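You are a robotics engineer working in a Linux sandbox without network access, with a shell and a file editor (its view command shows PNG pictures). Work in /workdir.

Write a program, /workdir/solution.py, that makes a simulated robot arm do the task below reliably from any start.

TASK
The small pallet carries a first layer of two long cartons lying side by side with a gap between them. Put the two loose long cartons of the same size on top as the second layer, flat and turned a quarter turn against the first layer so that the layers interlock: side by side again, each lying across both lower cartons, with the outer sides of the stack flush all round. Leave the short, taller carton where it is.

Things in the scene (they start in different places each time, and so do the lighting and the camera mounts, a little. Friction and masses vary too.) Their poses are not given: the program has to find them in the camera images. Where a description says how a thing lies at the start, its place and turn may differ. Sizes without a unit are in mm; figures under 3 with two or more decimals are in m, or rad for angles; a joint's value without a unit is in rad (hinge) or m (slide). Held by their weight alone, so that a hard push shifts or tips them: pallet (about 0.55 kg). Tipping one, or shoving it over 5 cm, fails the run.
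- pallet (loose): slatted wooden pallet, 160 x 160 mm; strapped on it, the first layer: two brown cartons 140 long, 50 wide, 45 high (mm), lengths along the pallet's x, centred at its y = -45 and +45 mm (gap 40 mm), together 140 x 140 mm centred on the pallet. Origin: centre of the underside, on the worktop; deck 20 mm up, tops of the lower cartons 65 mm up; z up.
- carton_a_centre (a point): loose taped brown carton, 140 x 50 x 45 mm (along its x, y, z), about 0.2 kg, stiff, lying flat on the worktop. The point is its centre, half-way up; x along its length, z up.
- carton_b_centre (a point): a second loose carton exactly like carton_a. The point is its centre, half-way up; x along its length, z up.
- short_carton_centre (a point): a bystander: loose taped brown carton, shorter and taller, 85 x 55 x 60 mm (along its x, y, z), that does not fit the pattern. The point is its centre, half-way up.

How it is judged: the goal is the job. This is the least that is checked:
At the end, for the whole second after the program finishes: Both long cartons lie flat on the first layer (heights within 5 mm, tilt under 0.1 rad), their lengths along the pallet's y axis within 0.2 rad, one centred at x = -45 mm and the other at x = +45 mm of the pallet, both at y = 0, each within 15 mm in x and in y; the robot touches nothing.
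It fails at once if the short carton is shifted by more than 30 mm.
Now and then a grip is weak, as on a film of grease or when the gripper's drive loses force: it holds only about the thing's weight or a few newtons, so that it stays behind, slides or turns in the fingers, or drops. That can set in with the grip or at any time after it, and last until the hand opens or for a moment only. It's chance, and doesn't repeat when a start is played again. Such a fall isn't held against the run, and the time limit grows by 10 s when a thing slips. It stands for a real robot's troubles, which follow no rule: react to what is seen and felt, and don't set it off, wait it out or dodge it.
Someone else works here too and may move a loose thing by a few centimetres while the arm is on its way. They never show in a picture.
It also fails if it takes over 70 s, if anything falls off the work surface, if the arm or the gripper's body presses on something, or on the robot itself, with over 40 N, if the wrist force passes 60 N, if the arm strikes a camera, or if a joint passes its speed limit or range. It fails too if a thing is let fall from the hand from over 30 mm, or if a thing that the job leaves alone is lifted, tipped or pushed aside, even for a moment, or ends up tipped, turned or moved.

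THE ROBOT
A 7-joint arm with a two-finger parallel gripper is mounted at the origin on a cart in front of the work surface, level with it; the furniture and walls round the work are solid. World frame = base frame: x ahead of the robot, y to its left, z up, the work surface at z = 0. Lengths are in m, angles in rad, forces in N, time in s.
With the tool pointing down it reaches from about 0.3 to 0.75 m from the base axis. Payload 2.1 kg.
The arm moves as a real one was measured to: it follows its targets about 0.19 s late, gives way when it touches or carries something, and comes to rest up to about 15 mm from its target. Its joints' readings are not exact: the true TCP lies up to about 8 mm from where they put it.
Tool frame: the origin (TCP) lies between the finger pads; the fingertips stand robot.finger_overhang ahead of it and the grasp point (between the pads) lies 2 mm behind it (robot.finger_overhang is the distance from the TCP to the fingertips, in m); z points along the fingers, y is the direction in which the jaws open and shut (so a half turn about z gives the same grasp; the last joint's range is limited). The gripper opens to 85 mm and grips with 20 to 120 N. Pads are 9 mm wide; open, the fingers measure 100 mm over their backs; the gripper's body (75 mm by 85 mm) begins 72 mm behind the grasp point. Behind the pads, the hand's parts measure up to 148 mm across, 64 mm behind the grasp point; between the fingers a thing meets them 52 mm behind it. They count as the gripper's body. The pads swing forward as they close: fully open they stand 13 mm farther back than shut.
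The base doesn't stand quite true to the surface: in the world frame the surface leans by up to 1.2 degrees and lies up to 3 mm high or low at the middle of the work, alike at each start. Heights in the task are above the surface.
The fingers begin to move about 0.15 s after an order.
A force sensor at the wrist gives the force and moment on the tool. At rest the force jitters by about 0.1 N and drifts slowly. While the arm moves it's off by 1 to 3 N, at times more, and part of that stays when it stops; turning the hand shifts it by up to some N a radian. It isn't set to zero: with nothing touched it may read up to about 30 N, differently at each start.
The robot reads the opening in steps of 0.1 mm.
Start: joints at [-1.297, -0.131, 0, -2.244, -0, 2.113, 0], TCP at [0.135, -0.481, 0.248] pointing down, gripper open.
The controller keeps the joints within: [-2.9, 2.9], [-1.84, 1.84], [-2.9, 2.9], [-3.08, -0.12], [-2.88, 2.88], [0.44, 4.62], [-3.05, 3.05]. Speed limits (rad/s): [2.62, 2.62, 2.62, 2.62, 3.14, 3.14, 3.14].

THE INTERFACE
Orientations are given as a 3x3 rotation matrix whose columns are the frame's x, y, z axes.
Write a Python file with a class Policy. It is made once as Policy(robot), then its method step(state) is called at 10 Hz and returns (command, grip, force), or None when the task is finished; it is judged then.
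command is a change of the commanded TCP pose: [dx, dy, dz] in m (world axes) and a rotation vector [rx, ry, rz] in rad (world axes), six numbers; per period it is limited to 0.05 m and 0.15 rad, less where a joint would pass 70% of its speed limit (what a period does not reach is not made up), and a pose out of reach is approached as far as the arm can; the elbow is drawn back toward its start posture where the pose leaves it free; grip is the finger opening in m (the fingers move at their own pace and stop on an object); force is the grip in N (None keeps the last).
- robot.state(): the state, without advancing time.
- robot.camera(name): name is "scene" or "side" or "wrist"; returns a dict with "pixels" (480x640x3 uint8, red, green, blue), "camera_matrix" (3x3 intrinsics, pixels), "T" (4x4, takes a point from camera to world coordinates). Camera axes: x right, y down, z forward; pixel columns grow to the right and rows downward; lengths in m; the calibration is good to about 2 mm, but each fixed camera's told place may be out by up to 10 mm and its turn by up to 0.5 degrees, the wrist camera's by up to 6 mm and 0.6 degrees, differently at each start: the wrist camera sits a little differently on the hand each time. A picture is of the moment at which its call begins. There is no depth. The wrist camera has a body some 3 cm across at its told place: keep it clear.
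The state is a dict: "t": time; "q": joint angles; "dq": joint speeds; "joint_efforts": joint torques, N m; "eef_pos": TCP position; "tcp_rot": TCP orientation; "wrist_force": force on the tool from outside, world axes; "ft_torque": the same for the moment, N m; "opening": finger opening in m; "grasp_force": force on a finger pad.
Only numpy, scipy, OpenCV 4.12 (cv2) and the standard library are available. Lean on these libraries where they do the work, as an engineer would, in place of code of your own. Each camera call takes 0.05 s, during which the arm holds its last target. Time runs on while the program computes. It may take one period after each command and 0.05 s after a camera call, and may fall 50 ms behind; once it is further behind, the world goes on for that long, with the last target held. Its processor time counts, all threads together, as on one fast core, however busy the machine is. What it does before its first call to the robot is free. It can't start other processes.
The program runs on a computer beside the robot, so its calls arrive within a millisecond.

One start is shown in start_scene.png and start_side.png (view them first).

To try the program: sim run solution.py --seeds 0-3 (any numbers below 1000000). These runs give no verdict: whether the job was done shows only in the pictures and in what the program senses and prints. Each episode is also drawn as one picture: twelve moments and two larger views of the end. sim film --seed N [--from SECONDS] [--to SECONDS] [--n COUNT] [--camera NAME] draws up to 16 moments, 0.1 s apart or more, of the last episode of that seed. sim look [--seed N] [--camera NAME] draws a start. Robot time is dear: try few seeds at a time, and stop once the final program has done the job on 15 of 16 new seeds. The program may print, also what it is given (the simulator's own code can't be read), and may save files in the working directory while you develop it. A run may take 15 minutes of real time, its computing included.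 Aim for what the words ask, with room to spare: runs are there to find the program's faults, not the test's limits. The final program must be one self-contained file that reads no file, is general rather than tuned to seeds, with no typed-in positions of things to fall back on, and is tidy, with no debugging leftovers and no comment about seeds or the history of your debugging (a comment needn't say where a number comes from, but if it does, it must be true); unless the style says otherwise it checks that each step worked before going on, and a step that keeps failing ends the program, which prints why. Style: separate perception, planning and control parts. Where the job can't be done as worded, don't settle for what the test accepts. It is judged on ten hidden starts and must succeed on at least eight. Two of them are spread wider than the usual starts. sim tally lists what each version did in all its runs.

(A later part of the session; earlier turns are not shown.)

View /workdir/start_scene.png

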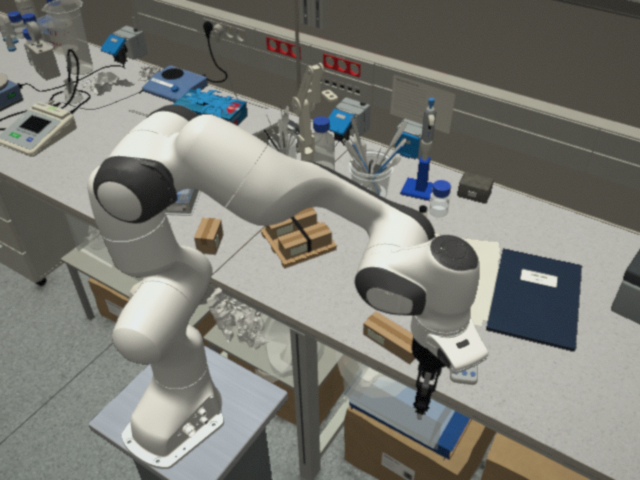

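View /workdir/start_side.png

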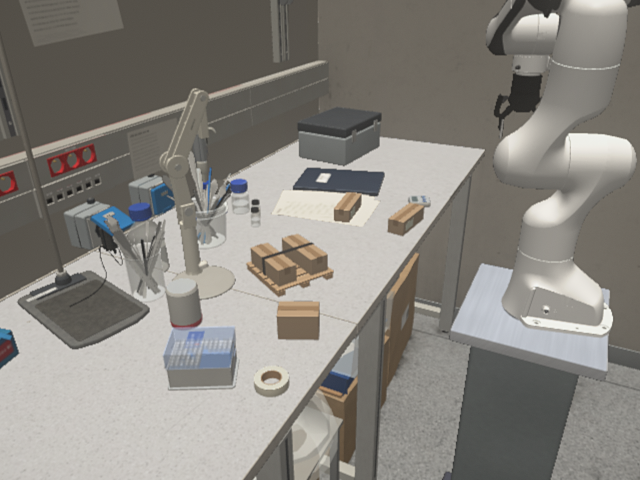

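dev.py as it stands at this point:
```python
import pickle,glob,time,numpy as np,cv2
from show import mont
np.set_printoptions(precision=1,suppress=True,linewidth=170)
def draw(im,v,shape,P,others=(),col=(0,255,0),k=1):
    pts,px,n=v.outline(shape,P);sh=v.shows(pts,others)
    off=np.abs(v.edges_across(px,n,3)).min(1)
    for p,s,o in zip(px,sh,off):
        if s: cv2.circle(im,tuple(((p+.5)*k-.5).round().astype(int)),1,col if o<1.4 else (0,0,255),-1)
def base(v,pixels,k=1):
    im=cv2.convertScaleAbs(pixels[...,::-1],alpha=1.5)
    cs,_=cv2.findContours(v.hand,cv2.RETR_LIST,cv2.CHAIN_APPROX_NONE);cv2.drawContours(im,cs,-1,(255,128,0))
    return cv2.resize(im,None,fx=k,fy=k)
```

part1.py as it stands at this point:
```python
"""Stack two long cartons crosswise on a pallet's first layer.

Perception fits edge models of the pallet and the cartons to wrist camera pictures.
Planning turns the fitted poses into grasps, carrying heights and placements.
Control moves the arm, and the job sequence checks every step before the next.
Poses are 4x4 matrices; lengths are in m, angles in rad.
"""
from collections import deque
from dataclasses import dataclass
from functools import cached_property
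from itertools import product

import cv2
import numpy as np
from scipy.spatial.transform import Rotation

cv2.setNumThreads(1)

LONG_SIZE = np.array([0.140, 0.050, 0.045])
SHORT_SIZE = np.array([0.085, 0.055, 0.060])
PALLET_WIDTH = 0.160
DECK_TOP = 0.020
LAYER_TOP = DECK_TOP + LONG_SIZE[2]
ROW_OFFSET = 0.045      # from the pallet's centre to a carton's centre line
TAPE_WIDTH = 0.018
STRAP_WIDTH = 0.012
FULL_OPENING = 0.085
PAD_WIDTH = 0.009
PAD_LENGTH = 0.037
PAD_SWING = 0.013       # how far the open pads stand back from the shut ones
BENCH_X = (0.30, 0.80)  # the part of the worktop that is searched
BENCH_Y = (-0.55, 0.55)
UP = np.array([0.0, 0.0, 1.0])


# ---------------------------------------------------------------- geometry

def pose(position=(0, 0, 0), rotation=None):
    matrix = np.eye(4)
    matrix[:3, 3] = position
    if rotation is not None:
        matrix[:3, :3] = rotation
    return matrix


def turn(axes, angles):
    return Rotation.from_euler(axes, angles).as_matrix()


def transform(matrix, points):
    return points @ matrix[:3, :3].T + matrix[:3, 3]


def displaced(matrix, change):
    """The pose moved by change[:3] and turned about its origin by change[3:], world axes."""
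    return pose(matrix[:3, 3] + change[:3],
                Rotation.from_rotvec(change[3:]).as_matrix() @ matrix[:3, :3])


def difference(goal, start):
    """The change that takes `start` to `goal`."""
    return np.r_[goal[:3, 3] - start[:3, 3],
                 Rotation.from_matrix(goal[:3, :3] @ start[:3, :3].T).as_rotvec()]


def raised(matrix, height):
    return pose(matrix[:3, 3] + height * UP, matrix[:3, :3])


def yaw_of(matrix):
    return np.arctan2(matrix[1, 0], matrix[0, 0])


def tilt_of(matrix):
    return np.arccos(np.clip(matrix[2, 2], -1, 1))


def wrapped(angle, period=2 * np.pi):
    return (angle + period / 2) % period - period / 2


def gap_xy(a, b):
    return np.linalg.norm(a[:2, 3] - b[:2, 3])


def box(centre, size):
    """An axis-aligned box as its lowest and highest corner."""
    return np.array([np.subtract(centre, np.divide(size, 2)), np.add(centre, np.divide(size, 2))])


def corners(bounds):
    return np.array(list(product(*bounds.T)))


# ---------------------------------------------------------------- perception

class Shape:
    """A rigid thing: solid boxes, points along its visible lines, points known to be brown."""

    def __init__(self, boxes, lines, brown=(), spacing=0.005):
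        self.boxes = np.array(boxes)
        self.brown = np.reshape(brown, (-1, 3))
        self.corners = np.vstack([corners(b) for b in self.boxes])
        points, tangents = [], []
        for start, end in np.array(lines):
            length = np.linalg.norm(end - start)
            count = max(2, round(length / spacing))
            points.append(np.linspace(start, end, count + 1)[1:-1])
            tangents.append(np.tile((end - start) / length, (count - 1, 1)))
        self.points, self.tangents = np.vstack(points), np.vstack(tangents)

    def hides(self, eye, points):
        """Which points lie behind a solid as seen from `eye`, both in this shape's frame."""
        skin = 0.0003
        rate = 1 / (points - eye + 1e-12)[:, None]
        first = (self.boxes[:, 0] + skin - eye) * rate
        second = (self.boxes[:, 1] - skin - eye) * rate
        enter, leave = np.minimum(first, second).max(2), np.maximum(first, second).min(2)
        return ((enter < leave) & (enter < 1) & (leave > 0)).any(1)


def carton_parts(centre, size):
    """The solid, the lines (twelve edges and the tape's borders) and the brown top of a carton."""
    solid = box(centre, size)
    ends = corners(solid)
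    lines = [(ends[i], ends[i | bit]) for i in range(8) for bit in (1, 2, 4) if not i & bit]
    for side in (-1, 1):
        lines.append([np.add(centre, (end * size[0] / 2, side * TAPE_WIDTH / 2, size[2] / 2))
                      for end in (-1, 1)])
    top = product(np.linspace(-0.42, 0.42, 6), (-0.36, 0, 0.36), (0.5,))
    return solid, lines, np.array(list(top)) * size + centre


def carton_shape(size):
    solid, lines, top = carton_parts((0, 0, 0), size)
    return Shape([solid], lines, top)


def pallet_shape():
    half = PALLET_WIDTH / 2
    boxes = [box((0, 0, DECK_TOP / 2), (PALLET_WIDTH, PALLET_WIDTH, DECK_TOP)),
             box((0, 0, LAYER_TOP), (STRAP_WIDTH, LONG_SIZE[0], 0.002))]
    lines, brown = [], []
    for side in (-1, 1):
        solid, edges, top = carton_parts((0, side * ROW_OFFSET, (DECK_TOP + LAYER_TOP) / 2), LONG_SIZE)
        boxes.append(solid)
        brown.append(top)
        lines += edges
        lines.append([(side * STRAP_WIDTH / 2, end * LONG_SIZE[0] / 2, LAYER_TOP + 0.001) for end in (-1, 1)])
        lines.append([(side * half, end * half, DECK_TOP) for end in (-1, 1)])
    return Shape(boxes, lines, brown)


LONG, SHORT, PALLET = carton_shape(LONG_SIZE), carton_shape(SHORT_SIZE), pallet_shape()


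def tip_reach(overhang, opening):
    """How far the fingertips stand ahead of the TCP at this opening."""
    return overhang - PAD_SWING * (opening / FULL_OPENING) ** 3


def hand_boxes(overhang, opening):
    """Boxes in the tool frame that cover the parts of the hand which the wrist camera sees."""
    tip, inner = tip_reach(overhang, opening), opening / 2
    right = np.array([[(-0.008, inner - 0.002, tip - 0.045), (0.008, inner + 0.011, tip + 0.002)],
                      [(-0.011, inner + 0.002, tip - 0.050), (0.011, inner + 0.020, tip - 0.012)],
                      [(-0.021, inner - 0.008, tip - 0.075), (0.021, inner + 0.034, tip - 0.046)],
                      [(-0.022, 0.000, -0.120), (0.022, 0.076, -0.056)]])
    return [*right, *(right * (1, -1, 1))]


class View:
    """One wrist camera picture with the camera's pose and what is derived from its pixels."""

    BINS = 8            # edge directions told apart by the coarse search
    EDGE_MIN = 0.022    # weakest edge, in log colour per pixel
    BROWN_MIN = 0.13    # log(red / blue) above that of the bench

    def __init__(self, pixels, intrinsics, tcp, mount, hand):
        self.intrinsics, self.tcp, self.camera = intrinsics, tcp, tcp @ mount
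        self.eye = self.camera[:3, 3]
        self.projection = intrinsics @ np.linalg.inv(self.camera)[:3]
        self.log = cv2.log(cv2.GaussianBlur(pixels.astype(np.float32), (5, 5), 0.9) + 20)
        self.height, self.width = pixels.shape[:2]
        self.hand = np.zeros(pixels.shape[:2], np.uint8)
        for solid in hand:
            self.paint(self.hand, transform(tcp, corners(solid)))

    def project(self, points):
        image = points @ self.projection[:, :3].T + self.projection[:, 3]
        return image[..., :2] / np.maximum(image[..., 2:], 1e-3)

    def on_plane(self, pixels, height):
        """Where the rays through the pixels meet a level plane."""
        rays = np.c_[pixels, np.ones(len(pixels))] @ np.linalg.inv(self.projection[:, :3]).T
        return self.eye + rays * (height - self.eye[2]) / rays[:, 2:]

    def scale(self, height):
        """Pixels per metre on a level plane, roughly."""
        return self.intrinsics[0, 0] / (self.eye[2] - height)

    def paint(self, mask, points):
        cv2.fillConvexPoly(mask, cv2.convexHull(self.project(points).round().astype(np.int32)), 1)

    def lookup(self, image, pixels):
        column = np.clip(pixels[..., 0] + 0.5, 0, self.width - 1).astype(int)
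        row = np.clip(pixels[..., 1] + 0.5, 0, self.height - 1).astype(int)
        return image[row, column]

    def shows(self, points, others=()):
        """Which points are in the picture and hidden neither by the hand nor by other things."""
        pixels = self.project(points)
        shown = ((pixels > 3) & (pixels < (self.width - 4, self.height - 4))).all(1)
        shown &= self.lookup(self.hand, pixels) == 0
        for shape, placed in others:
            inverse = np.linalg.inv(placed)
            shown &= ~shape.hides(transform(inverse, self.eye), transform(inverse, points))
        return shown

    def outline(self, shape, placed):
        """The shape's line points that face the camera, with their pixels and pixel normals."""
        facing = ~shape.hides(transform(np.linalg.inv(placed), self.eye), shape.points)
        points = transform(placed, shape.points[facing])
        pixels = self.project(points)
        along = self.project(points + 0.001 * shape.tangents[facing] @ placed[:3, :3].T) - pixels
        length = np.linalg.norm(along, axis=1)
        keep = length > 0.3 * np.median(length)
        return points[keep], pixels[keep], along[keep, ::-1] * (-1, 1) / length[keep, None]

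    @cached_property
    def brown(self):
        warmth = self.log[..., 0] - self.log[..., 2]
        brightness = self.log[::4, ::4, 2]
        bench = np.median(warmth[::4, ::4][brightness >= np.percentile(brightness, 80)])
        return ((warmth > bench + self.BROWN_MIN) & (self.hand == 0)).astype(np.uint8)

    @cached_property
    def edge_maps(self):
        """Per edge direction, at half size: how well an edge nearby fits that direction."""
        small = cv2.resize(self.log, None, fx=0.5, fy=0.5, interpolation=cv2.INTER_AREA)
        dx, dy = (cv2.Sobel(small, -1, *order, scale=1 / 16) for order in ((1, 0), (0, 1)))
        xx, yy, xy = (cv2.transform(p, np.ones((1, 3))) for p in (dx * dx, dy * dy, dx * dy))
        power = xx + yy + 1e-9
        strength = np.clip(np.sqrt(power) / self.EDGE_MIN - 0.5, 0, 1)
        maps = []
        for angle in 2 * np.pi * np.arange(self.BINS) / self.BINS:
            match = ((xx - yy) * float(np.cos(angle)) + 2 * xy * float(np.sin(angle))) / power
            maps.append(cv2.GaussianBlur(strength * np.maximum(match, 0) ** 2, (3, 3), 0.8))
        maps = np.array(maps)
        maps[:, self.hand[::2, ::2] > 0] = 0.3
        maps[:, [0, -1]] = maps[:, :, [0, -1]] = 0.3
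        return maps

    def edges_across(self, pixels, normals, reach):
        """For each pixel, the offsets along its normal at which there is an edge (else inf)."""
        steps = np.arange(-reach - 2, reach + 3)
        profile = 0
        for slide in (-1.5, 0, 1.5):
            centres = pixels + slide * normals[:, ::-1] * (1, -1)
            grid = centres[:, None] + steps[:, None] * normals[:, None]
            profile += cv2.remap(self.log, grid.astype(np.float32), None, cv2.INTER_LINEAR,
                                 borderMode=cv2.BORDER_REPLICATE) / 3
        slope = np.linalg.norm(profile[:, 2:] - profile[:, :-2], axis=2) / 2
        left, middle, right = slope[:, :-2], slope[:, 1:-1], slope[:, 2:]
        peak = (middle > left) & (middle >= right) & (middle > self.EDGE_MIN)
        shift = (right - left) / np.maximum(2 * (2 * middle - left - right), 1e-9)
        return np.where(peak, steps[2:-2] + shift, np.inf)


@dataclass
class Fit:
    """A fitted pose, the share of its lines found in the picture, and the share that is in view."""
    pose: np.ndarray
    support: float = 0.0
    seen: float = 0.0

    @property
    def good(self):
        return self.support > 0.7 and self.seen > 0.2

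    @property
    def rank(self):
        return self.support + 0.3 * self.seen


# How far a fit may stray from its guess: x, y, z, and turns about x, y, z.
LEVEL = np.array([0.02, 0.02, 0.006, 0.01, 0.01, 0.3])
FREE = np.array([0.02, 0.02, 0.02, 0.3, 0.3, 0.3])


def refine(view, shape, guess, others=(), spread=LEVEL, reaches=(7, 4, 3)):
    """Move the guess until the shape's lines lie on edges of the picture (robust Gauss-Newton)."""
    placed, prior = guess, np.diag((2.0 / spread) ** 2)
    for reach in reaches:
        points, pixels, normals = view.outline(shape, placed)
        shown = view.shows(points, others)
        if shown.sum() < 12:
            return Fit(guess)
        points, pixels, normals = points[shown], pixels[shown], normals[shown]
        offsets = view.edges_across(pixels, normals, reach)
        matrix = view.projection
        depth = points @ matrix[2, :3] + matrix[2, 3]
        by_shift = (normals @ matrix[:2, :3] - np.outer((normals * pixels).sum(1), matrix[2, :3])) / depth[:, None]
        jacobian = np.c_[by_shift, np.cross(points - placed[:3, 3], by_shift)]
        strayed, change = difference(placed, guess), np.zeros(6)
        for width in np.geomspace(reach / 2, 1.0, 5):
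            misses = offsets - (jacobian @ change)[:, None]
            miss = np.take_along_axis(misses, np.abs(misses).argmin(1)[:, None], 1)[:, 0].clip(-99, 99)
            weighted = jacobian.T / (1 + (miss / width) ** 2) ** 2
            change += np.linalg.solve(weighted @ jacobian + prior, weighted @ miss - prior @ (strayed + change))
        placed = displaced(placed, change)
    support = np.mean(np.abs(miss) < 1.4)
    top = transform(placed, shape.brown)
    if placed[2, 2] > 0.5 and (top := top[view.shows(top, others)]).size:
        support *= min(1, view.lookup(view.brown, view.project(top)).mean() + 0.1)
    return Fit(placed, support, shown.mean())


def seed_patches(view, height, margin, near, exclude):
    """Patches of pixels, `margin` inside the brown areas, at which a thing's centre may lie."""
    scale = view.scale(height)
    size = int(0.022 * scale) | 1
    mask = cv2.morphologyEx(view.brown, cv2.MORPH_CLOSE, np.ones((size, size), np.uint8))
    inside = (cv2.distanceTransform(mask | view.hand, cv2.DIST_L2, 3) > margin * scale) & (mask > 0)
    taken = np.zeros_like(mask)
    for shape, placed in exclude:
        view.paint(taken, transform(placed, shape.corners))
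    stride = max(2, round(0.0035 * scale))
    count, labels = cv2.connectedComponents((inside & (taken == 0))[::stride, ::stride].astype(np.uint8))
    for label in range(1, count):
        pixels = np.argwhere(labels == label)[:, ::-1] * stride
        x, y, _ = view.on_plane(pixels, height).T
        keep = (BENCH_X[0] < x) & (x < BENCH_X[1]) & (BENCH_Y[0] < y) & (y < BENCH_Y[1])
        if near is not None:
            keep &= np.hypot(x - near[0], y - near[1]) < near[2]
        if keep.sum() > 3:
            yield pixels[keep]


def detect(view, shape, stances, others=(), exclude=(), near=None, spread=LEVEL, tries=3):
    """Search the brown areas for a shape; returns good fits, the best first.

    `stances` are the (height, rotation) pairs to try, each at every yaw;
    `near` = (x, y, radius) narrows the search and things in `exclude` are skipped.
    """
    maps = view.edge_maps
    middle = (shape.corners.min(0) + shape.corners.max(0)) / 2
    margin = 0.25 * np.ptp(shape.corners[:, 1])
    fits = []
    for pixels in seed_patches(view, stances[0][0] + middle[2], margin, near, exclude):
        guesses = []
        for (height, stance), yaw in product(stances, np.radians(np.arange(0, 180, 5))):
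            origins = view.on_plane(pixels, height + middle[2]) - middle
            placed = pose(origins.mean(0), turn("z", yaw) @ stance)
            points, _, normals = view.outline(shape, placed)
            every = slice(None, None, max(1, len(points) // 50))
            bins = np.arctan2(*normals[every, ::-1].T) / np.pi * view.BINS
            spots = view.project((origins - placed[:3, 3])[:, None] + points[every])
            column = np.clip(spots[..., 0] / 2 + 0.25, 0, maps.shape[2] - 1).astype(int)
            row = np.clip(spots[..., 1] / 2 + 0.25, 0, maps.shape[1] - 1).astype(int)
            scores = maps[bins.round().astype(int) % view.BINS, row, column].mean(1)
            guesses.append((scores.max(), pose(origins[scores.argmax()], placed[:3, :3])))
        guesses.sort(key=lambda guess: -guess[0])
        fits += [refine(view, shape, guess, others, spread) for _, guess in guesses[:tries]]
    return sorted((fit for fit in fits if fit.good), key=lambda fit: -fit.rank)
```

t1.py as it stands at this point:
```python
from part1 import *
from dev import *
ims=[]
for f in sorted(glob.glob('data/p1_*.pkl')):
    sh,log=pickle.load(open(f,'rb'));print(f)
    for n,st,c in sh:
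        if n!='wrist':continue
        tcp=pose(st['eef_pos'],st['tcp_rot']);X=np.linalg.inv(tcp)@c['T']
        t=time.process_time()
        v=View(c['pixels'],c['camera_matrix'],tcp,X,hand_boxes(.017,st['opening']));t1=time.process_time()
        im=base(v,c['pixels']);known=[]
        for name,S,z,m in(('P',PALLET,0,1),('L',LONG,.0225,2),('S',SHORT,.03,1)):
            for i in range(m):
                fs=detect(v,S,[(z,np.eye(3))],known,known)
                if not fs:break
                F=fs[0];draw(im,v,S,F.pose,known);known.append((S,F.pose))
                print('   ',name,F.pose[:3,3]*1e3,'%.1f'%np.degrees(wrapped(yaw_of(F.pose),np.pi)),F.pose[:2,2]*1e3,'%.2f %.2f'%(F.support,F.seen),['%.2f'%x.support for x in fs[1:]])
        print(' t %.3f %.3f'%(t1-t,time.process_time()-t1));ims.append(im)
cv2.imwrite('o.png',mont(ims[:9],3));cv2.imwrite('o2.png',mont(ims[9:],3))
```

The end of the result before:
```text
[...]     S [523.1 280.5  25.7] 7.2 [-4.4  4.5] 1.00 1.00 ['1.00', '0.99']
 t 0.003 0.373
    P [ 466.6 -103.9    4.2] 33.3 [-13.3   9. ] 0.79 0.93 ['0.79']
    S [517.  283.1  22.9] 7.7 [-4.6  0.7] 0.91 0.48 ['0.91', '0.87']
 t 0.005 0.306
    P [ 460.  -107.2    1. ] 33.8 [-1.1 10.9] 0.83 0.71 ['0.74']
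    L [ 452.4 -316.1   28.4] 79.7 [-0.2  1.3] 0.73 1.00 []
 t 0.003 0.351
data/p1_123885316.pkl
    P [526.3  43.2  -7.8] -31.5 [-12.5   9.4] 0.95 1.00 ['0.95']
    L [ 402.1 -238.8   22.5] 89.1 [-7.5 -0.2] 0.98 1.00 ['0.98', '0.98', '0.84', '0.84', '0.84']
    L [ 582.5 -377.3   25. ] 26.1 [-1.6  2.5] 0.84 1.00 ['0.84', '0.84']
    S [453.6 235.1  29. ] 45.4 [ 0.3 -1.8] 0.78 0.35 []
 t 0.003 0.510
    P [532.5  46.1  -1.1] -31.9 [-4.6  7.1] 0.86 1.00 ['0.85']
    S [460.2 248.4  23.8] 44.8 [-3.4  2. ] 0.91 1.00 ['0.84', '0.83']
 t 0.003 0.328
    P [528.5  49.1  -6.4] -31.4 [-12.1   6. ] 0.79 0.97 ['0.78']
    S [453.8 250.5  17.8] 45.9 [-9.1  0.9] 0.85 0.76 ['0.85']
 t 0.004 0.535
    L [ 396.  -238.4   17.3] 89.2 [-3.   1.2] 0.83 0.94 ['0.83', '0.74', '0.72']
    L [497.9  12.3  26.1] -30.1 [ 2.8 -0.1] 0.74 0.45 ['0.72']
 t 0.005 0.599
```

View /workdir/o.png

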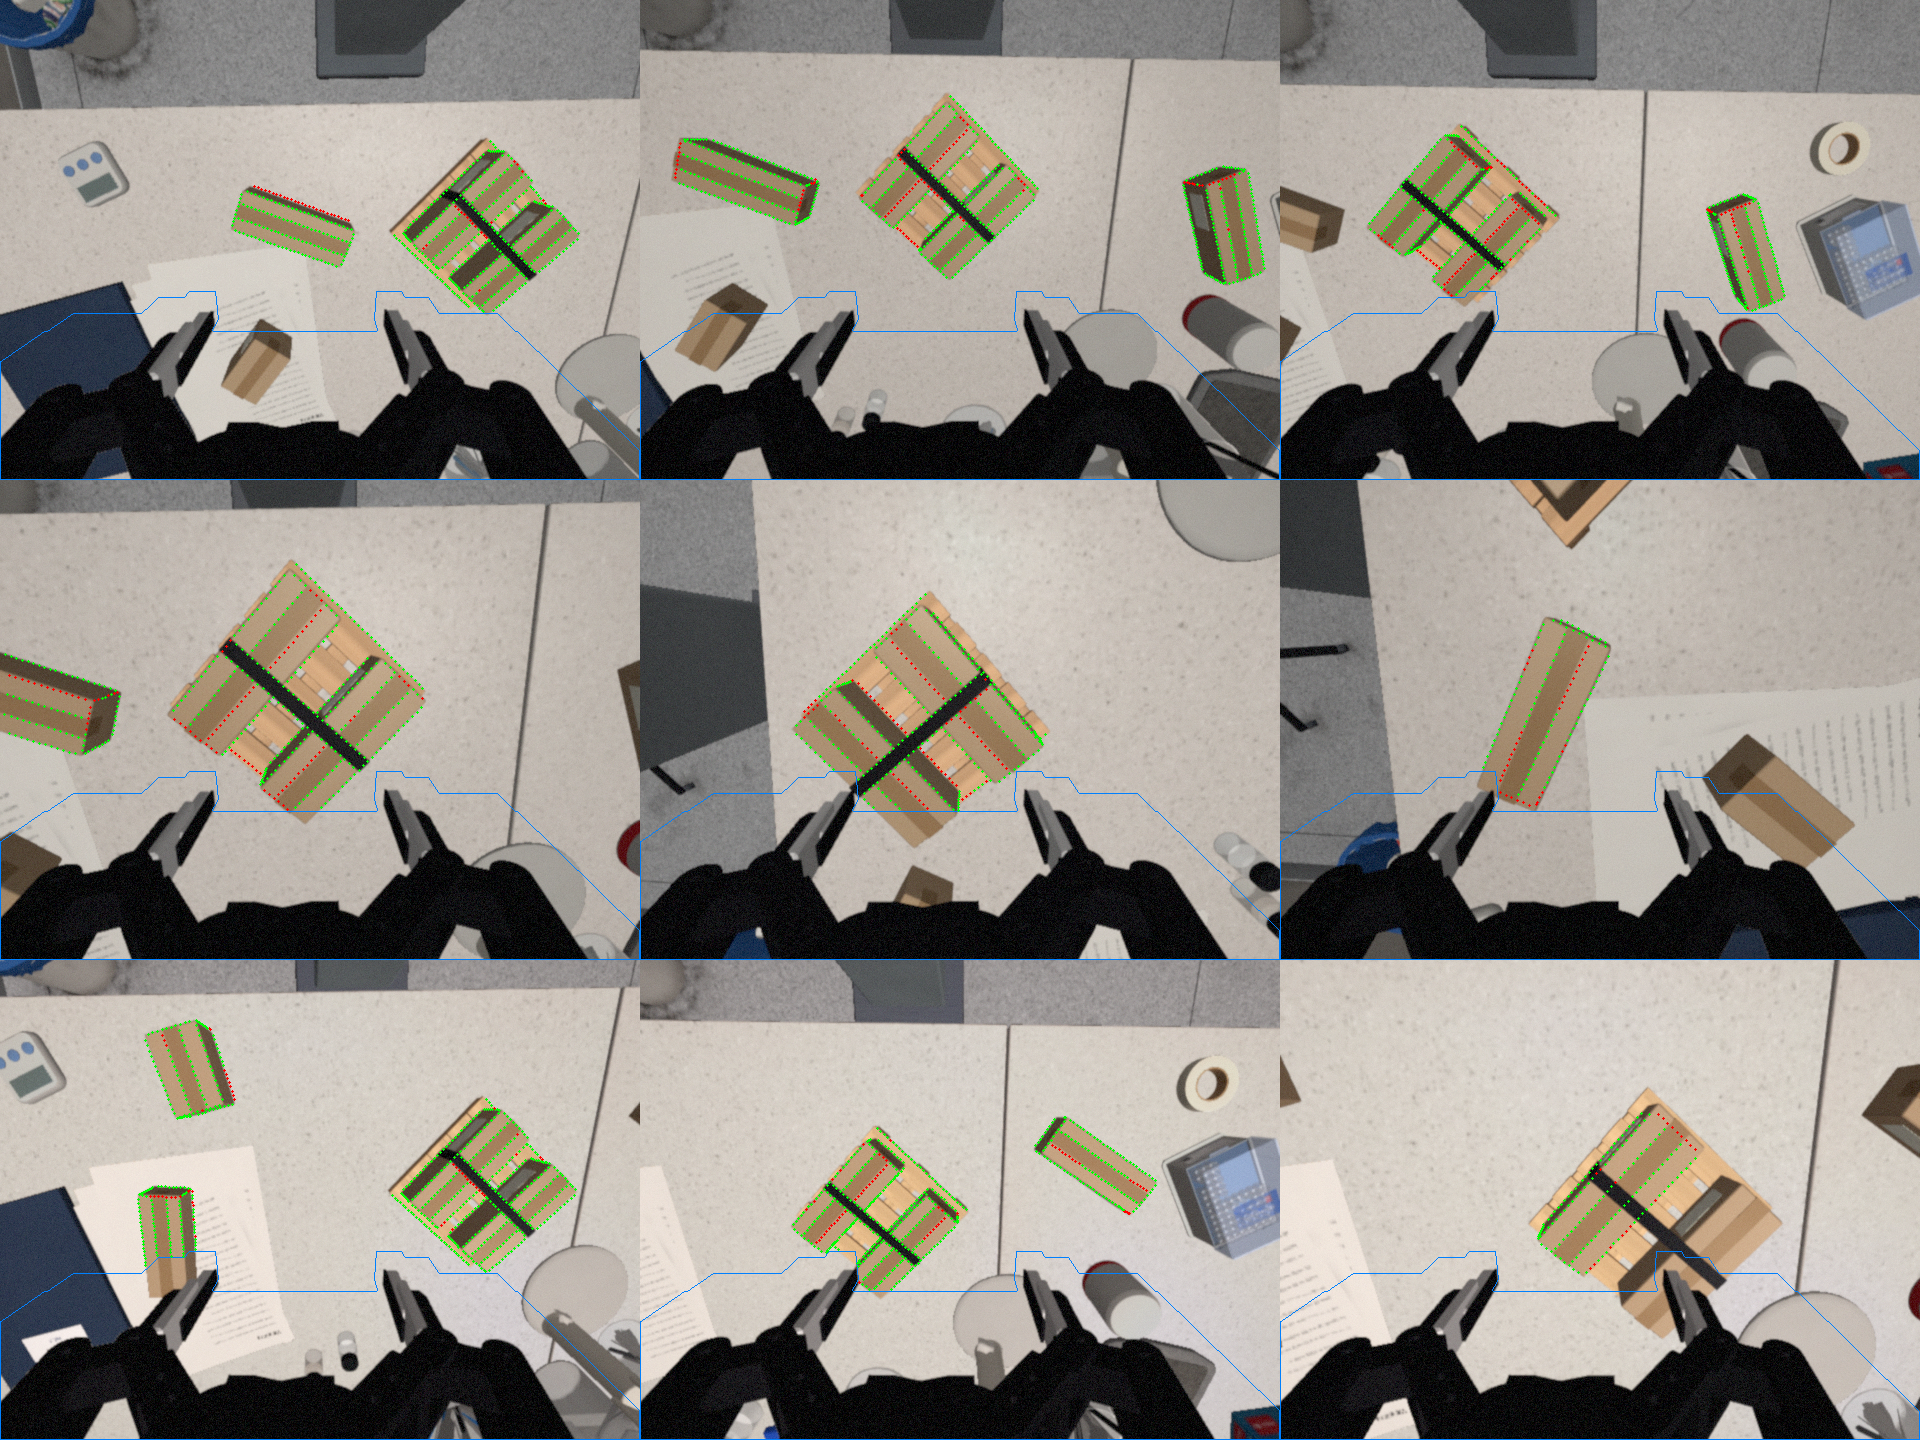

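```bash
cd /workdir; sed -i 's/^TAPE_WIDTH = 0.018/TAPE_WIDTH = 0.016/' part1.py; cat > t2.py <<'E'
from part1 import *
from dev import *
sh,log=pickle.load(open('data/p1_0.pkl','rb'))
W=[x for x in sh if x[0]=='wrist'];ims=[]
for i,S,z in((3,PALLET,0),(4,PALLET,0),(5,LONG,.0225),(3,LONG,.0225),(0,PALLET,0),(1,LONG,.0225)):
    n,st,c=W[i]
    tcp=pose(st['eef_pos'],st['tcp_rot']);X=np.linalg.inv(tcp)@c['T']
    v=View(c['pixels'],c['camera_matrix'],tcp,X,hand_boxes(.017,st['opening'])[:1])
    F=detect(v,S,[(z,np.eye(3))],near=None if S is PALLET else (.49,-.24,.05))[0]
    for k in range(3):F=refine(v,S,F.pose,spread=FREE)
    P=F.pose;print(P[:3,3]*1e3,P[:2,2]*1e3,F.support)
    # rectify top plane
    top=LAYER_TOP if S is PALLET else .0225
    g=np.arange(-.09,.09,.0003);Xg,Yg=np.meshgrid(g,g);uv=v.project(transform(P,np.stack([Xg,Yg,Xg*0+top],-1))).astype('f4')
    im=cv2.convertScaleAbs(cv2.remap(c['pixels'][...,::-1].copy(),uv,None,cv2.INTER_CUBIC),alpha=1.7)
    for p in S.points[np.abs(S.points[:,2]-top)<.0015]: cv2.circle(im,tuple(((p[:2]+.09)/.0003).round().astype(int)),1,(0,255,0),-1)
    ims.append(im)
cv2.imwrite('o.png',mont(ims,3))
E
python3 t2.py
```

View /workdir/o.png

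```text
[501.6  -0.3   4.1] [-37.3  29.2] 0.997229916897507
[496.7  -6.2   3.4] [-17.8  25.2] 0.9444444444444444
[ 481.4 -242.9   29.4] [-45.4  30.7] 0.9776119402985075
[ 492.6 -240.2   28.8] [-34.5  62.8] 0.9519230769230769
[498.   -5.3  -4. ] [-35.7  28.1] 0.9955056179775281
[ 492.8 -244.    27.8] [-38.   65.2] 0.9783783783783784
```

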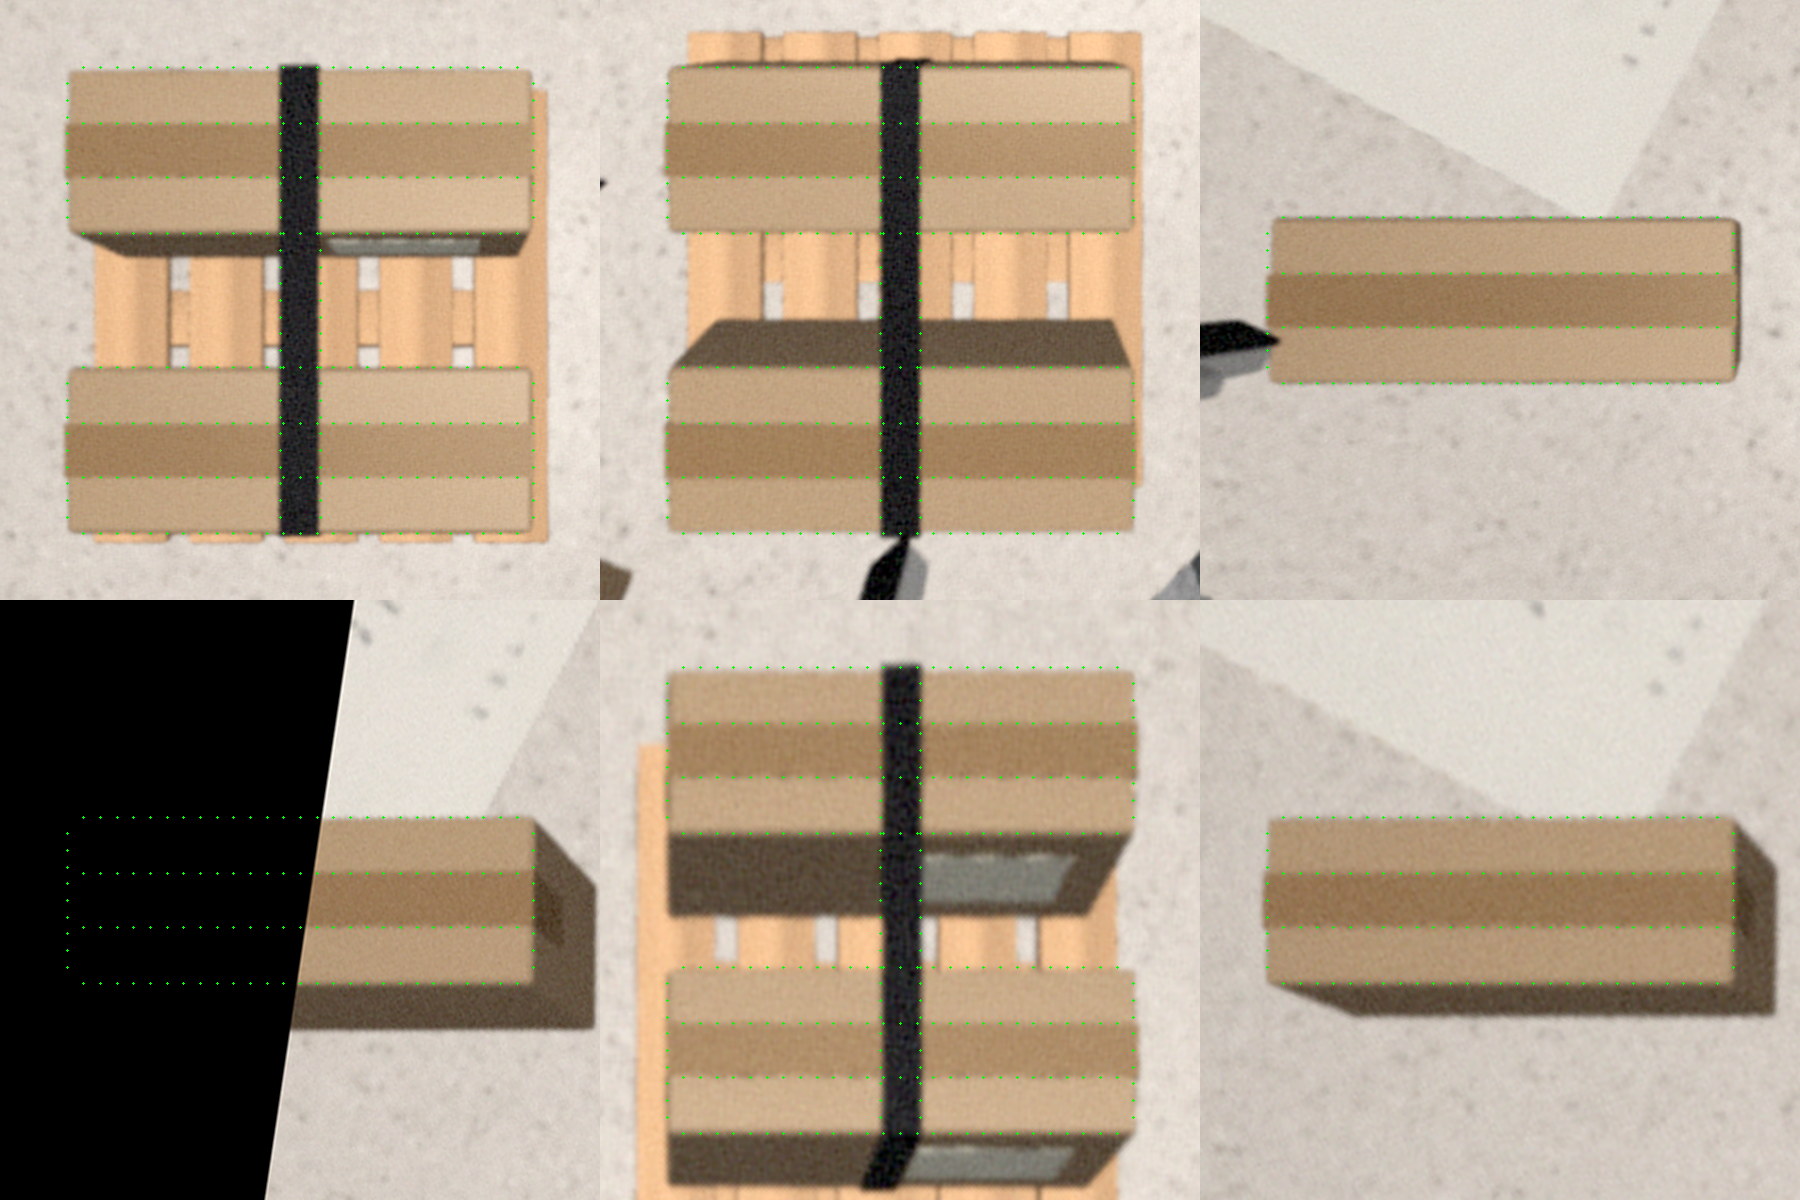

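```bash
cd /workdir; python3 - <<'E'
s=open('part1.py').read()
s=s.replace("""        self.log = cv2.log(cv2.GaussianBlur(pixels.astype(np.float32), (5, 5), 0.9) + 20)
""","""        self.colour = cv2.GaussianBlur(pixels.astype(np.float32), (5, 5), 0.8) + 20
        self.log = cv2.log(self.colour)
""")
s=s.replace("profile += cv2.remap(self.log,","profile += cv2.remap(self.colour,")
s=s.replace("""        peak = (middle > left) & (middle >= right) & (middle > self.EDGE_MIN)
""","""        peak = (middle > left) & (middle >= right) & (middle > self.EDGE_MIN * profile[:, 2:-2].mean(2))
""")
s=s.replace("""    ends = corners(solid)
""","""    ends = corners(box(centre, size - 2 * EDGE_ROUNDING))
""").replace("STRAP_WIDTH = 0.012\n","STRAP_WIDTH = 0.012\nEDGE_ROUNDING = 0.0004  # a carton's edges appear this far inside its nominal size\n")
open('part1.py','w').write(s)
E
cat > t3.py <<'E'
import part1
from part1 import *
from dev import *
from scipy.optimize import least_squares
def views(f):
    sh,log=pickle.load(open(f,'rb'))
    for n,st,c in sh:
        if n=='wrist':
            tcp=pose(st['eef_pos'],st['tcp_rot']);X=np.linalg.inv(tcp)@c['T']
            yield View(c['pixels'],c['camera_matrix'],tcp,X,hand_boxes(.017,st['opening'])[:3]+hand_boxes(.017,st['opening'])[4:7]),X
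obs=[]
for f in sorted(glob.glob('data/p1_*.pkl')):
    for v,X in views(f):
        known=[]
        for name,S,z,m in(('P',PALLET,0,1),('L',LONG,.0225,2)):
            for i in range(m):
                fs=detect(v,S,[(z,np.eye(3))],known,known,spread=FREE)
                if not fs:break
                F=fs[0];known.append((S,F.pose))
                if F.seen>.85 and F.support>.9: obs.append((f,v,X,name,F.pose))
def resid(v,S,P):
    pts,px,n=v.outline(S,P);sh=v.shows(pts);o=v.edges_across(px[sh],n[sh],3);o=np.take_along_axis(o,np.abs(o).argmin(1)[:,None],1)[:,0]
    ok=np.abs(o)<1.5;return pts[sh][ok],px[sh][ok],n[sh][ok],o[ok]
for r in (0,.0003,.0006,.0009):
    part1.EDGE_ROUNDING=r;SS={'L':carton_shape(LONG_SIZE),'P':pallet_shape()};e=[]
    for f,v,X,name,P in obs:
        P=refine(v,SS[name],P,spread=FREE).pose;e.append(resid(v,SS[name],P)[3].std())
    print(r,np.mean(e))
part1.EDGE_ROUNDING=.0004;SS={'L':carton_shape(LONG_SIZE),'P':pallet_shape()}
for f0 in sorted(set(o[0] for o in obs)):
    D=[];objs=[]
    for f,v,X,name,P in obs:
        if f!=f0:continue
        P=refine(v,SS[name],P,spread=FREE).pose
        pts,px,n,o=resid(v,SS[name],P)
        k=[i for i,Q in enumerate(objs) if gap_xy(P,Q)<.03]
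        if not k: objs.append(P);k=[len(objs)-1]
        Q=objs[k[0]];loc=transform(np.linalg.inv(P),pts)
        if Q[:3,0]@P[:3,0]<0: loc=loc*(-1,-1,1)
        print(name,P[:3,3]*1e3,P[:2,2]*1e3)
        D.append((k[0],v,X,loc,px+o[:,None]*n,n))
    def fun(x):
        r=[x[:3]/.004*.3,x[3:6]/.007*.3]
        for k,v,X,loc,px,n in D:
            C=v.tcp@displaced(X,x[:6]);pc=transform(np.linalg.inv(C)@displaced(objs[k],x[8+6*k:14+6*k]),loc);u=pc[:,:2]/pc[:,2:]
            u=u*(1+x[6]*(u**2).sum(1,keepdims=True)+x[7]);uv=u*v.intrinsics[0,0]+v.intrinsics[:2,2]
            r.append(((uv-px)*n).sum(1))
        return np.concatenate(r)
    R=least_squares(fun,np.zeros(8+6*len(objs)));print(f0,R.x[:8]*1e3,fun(R.x*0).std(),R.fun.std())
    for k,Q in enumerate(objs): Q=displaced(Q,R.x[8+6*k:14+6*k]);print('    ',Q[:3,3]*1e3,Q[:2,2]*1e3)
E
python3 t3.py
```

```text
0 0.3939310815480174
0.0003 0.3982100721950689
0.0006 0.2114834090799396
0.0009 0.2114834090799396
P [496.5  -7.1  -1.2] [-26.3  37.5]
L [ 486.9 -242.3   26.3] [-56.5  42.8]
P [502.9  -4.6   4.5] [-33.   27.9]
L [539.6 327.1  24.1] [17.  0.]
P [506.   -1.7   8.5] [-29.6  28.8]
P [501.6  -0.2   4.1] [-34.7  24.3]
P [507.7   5.5   3.1] [-12.5  28.2]
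L [ 475.9 -252.7   28.1] [14.7  5.4]
data/p1_0.pkl [  9.5   5.9 -39.1  25.7   0.9  24.8  -0.  -30.4] 7.083179921010326 0.5351379873991459
     [509.4  -0.6  50.3] [-39.1   3.1]
     [  -95.7 -1617.     86. ] [112.5 -54.1]
     [-541.3 -171.4  130.4] [-63.1 144.4]
P [565.9  47.4  -1.1] [-28.8  18.4]
P [583.3  64.4   2.9] [-32.5  10. ]
L [514.  331.9  18.7] [-21.3  10.7]
P [567.5  51.5   0.2] [-29.1  15.5]
data/p1_104730088.pkl [-186.5   27.2  124.    15.9  -71.8   57.3    2.   -86.7] 7.614401826833914 1.001900014144473
     [ 353.6   33.  -104.8] [ 26.7 -28.5]
     [1685.4 2208.9  -96.7] [ 425.  -285.5]
P [ 463.8 -109.8    2.8] [-19.1  27.5]
L [ 455.5 -314.2   29.3] [-28.   18.9]
L [ 686.7 -167.8   29.8] [-181.4   93.3]
P [461.7 -87.6  11.1] [-28.7  10.4]
P [458.3 -90.8   4.4] [-28.1  24.9]
L [ 451.4 -321.8   29.1] [-0.3 23.4]
data/p1_116638015.pkl [-388.4   70.1  116.4  120.5  -25.5   -9.   -25.9 -106.9] 10.264043464972467 1.949095156753974
     [  51.5 -119.8  -93.3] [ 14.8 -50.9]
     [  86.4 -107.5  -64. ] [-22.4 -78.8]
     [565.4 433.   40.2] [-410.3  104.2]
P [526.3  41.2  -5.2] [-27.5  32.6]
L [ 401.9 -238.7   24.1] [15.9 81.6]
L [ 575.6 -364.1   27.6] [-80.8 132.6]
P [530.2  46.4   0.1] [29.7 19.4]
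P [528.4  47.4  -2. ] [-29.5  23.4]
data/p1_123885316.pkl [-51.4   4.1  27.8  32.   -7.8  19.2   7.7 -34.6] 3.8546796135483254 0.49386847478622903
     [472.3  54.2 -19.7] [-18.1 -14.1]
     [ 463.  3674.4 -288.9] [-106.9  160.6]
     [2734.8  806.5  185.8] [ 184.9 -358.3]
```

```bash
cd /workdir; sed -i 's/skin = 0.0003/skin = EDGE_ROUNDING + 0.0002/' part1.py; sed -i 's/(0,.0003,.0006,.0009)/(0,.0002,.0004,.0006,.0009)/' t3.py; python3 t3.py
```

```text
0 0.3903705177413112
0.0002 0.38004973099370454
0.0004 0.3859532477480306
0.0006 0.3941878004133164
0.0009 0.4190769091566512
P [496.4  -7.3  -0.9] [-25.   37.9]
L [ 484.6 -241.4   32.7] [-32.7  32. ]
P [502.2  -5.4   6.9] [-27.5  43.4]
L [ 491.8 -240.2   34. ] [-32.9  45.6]
L [542.9 352.3  13.5] [-38.3  19.3]
P [506.4  -2.1   8.3] [-34.9  32.9]
L [546.5 353.5  20.2] [-43.3  25.2]
P [500.9  -0.8   5.1] [-27.8  36.7]
P [497.   -5.8   4.5] [-21.6  24.3]
L [ 480.6 -241.9   32.3] [6.5 4.3]
data/p1_0.pkl [ -2.1   6.5 -31.6  29.1   0.7  24.4  -0.  -33.7] 4.593001570568153 0.6474172622461931
     [497.1  -0.3  45. ] [-38.    9.2]
     [ 479.7 -236.7   70.1] [-27.1   3.7]
     [545.4 357.3  67.7] [-44.5 -19.7]
P [577.   59.2  -0.8] [-27.5  19.1]
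P [583.7  64.2   3.7] [-40.1  17.2]
L [515.6 333.3  19.5] [-59.5  18.2]
data/p1_104730088.pkl [-56.3   3.8  26.5  21.5 -76.8  16.3  17.6 -21.6] 3.2600464748110287 0.4991688673728098
     [488.9  66.8 -27.2] [41.8 -4.6]
     [427.3 337.5  -3.9] [ 12.7 -10.2]
P [ 464.1 -110.2    3.4] [-25.2  36.8]
L [ 697.7 -170.9   33.1] [-51.   16.1]
L [ 454.  -313.2   41. ] [-1.8 -5.2]
P [ 471.3 -105.8    7.2] [-35.1  29.8]
P [ 467.3 -104.2    5.5] [-27.5  24.3]
L [ 453.4 -314.3   33.6] [-31.3  22.9]
data/p1_116638015.pkl [ -5.7  11.1  83.3  33.7 -10.8  18.2  -5.6 -23.2] 3.369235931625052 0.6419177379823764
     [ 452.9 -103.9  -76.3] [-13.6   0.8]
     [ 685.1 -171.1  -42.7] [-45.4 -15.7]
     [ 439.3 -311.8  -45.9] [ 25.4 -15.4]
P [526.1  41.1  -4.9] [-25.7  31.7]
L [ 581.6 -375.7   30.5] [-33.7  58.1]
L [ 400.4 -238.    24.6] [ 79.  111.6]
P [533.3  46.9   3.5] [-29.   26.8]
P [528.2  46.9  -1.3] [-28.2  30. ]
L [ 397.5 -236.3   22.6] [-15.4  33.4]
data/p1_123885316.pkl [ -3.7   9.5 118.1  34.6 -31.4  17.5  10.3 -24.8] 4.494785124112116 0.5697644886068706
     [ 511.8   50.  -113.6] [ 0.8 -7.6]
     [ 560.8 -371.7  -92.1] [-2.9 30.1]
     [ 383.3 -230.4  -91.7] [ 9.1 22. ]
```

```bash
cd /workdir; python3 - <<'E'
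s=open('part1.py').read()
s=s.replace("EDGE_ROUNDING = 0.0004","EDGE_ROUNDING = 0.0003")
s=s.replace("LEVEL = np.array([0.02, 0.02, 0.006, 0.01, 0.01, 0.3])","LEVEL = np.array([0.02, 0.02, 0.01, 0.04, 0.04, 0.3])")
s=s.replace("FREE = np.array([0.02, 0.02, 0.02, 0.3, 0.3, 0.3])","FREE = np.array([0.02, 0.02, 0.02, 0.3, 0.3, 0.3])\nSHIFT_ONLY = np.array([0.01, 0.01, 0.004, 1e-4, 1e-4, 1e-4])")
a=s.index("    right = np.array([[(-0.008");b=s.index("    return [*right")
s=s[:a]+'''    right = np.array([[(-0.006, inner - 0.001, tip - 0.050), (0.006, inner + 0.009, tip + 0.001)],
                      [(-0.006, inner, tip - 0.050), (0.006, inner + 0.021, tip - 0.022)],
                      [(-0.012, inner - 0.006, tip - 0.075), (0.012, inner + 0.018, tip - 0.052)],
                      [(-0.016, inner - 0.018, -0.110), (0.016, inner + 0.036, -0.062)],
                      [(-0.010, 0.000, -0.110), (0.010, 0.045, -0.072)]])
'''+s[b:]
s=s.replace('''class View:''','''def fingertip_shape(overhang, opening):
    """The outline of the two fingertips as the wrist camera sees them, in the tool frame."""
    tip, half = tip_reach(overhang, opening), PAD_WIDTH / 2
    lines = []
    for side in (-1, 1):
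        inner = side * opening / 2
        path = [(-half, inner + side * 0.006, tip), (-half, inner, tip),
                (half, inner, tip), (half, inner, tip - 0.7 * PAD_LENGTH)]
        lines += zip(path, path[1:])
    return Shape([box((0, 0, tip), (0, 0, 0))], lines, spacing=0.001)


class View:''')
s=s.replace('''    seen: float = 0.0

''','''    seen: float = 0.0
    points: int = 0

''').replace("return self.support + 0.3 * self.seen",'''"""Line points found, less twice those missed."""
        return self.points * (3 * self.support - 2)''').replace("Fit(placed, support, shown.mean())","Fit(placed, support, shown.mean(), shown.sum())")
open('part1.py','w').write(s)
E
cat > t4.py <<'E'
from part1 import *
from dev import *
ims=[]
for f in sorted(glob.glob('data/p1_*.pkl')):
    sh,log=pickle.load(open(f,'rb'));print(f)
    for n,st,c in sh:
        if n!='wrist':continue
        tcp=pose(st['eef_pos'],st['tcp_rot']);X=np.linalg.inv(tcp)@c['T']
        t=time.process_time()
        v=View(c['pixels'],c['camera_matrix'],np.eye(4),X,[]);S=fingertip_shape(.017,st['opening'])
        fs=[refine(v,S,pose((x,y,0)),spread=SHIFT_ONLY) for x,y in product(np.arange(-.009,.0121,.003),np.arange(-.009,.0091,.003))]
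        F=max(fs,key=lambda f:f.rank);print(F.pose[:3,3]*1e3,'%.2f'%F.support,time.process_time()-t, max([g.support for g in fs if gap_xy(g.pose,F.pose)>.0015]))
        v=View(c['pixels'],c['camera_matrix'],np.eye(4),np.linalg.inv(F.pose)@X,hand_boxes(.017,st['opening']))
        im=base(v,c['pixels'],2);v.hand[:]=0;draw(im,v,S,np.eye(4),k=2)
    ims.append(im[560:])
cv2.imwrite('o.png',mont(ims,1))
E
python3 t4.py
```

View /workdir/o.png

```text
data/p1_0.pkl
[ 4.1 -1.9 -3.7] 0.93 0.29898296600000007 0.5789473684210527
[ 4.2 -2.  -3.6] 0.97 0.181461101 0.618421052631579
[ 4.1 -2.  -3.7] 0.97 0.18034397999999996 0.6578947368421053
[ 4.2 -1.9 -3.6] 0.97 0.17245254999999982 0.6052631578947368
[ 4.1 -1.9 -3.5] 0.97 0.17165534800000026 0.7368421052631579
[ 4.1 -2.  -3.9] 0.96 0.17156311299999993 0.6710526315789473
data/p1_104730088.pkl
[ 5.6 -1.9 -0.8] 1.00 0.2406218400000002 0.881578947368421
[ 5.6 -2.  -0.6] 1.00 0.18195481000000013 0.7763157894736842
[ 5.7 -1.9 -0.4] 1.00 0.17437424499999965 0.7894736842105263
[ 5.7 -2.1 -0.5] 1.00 0.1797148660000003 0.7631578947368421
data/p1_116638015.pkl
[ 3.5 -1.4 -2.6] 1.00 0.18195423500000008 0.6447368421052632
[ 3.5 -1.5 -2.7] 1.00 0.18247243899999965 0.5921052631578947
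[ 3.6 -1.4 -2.6] 1.00 0.18362015099999995 0.631578947368421
[ 3.4 -1.4 -3. ] 1.00 0.18651536700000015 0.6052631578947368
data/p1_123885316.pkl
[4.4 3.7 0.6] 0.96 0.18735596600000015 0.8026315789473685
[4.4 3.6 0.6] 1.00 0.18001675000000006 0.8289473684210527
[4.5 3.6 0.7] 1.00 0.1862296790000002 0.8157894736842105
[4.5 3.5 0.7] 0.99 0.18585878599999983 0.8157894736842105
```

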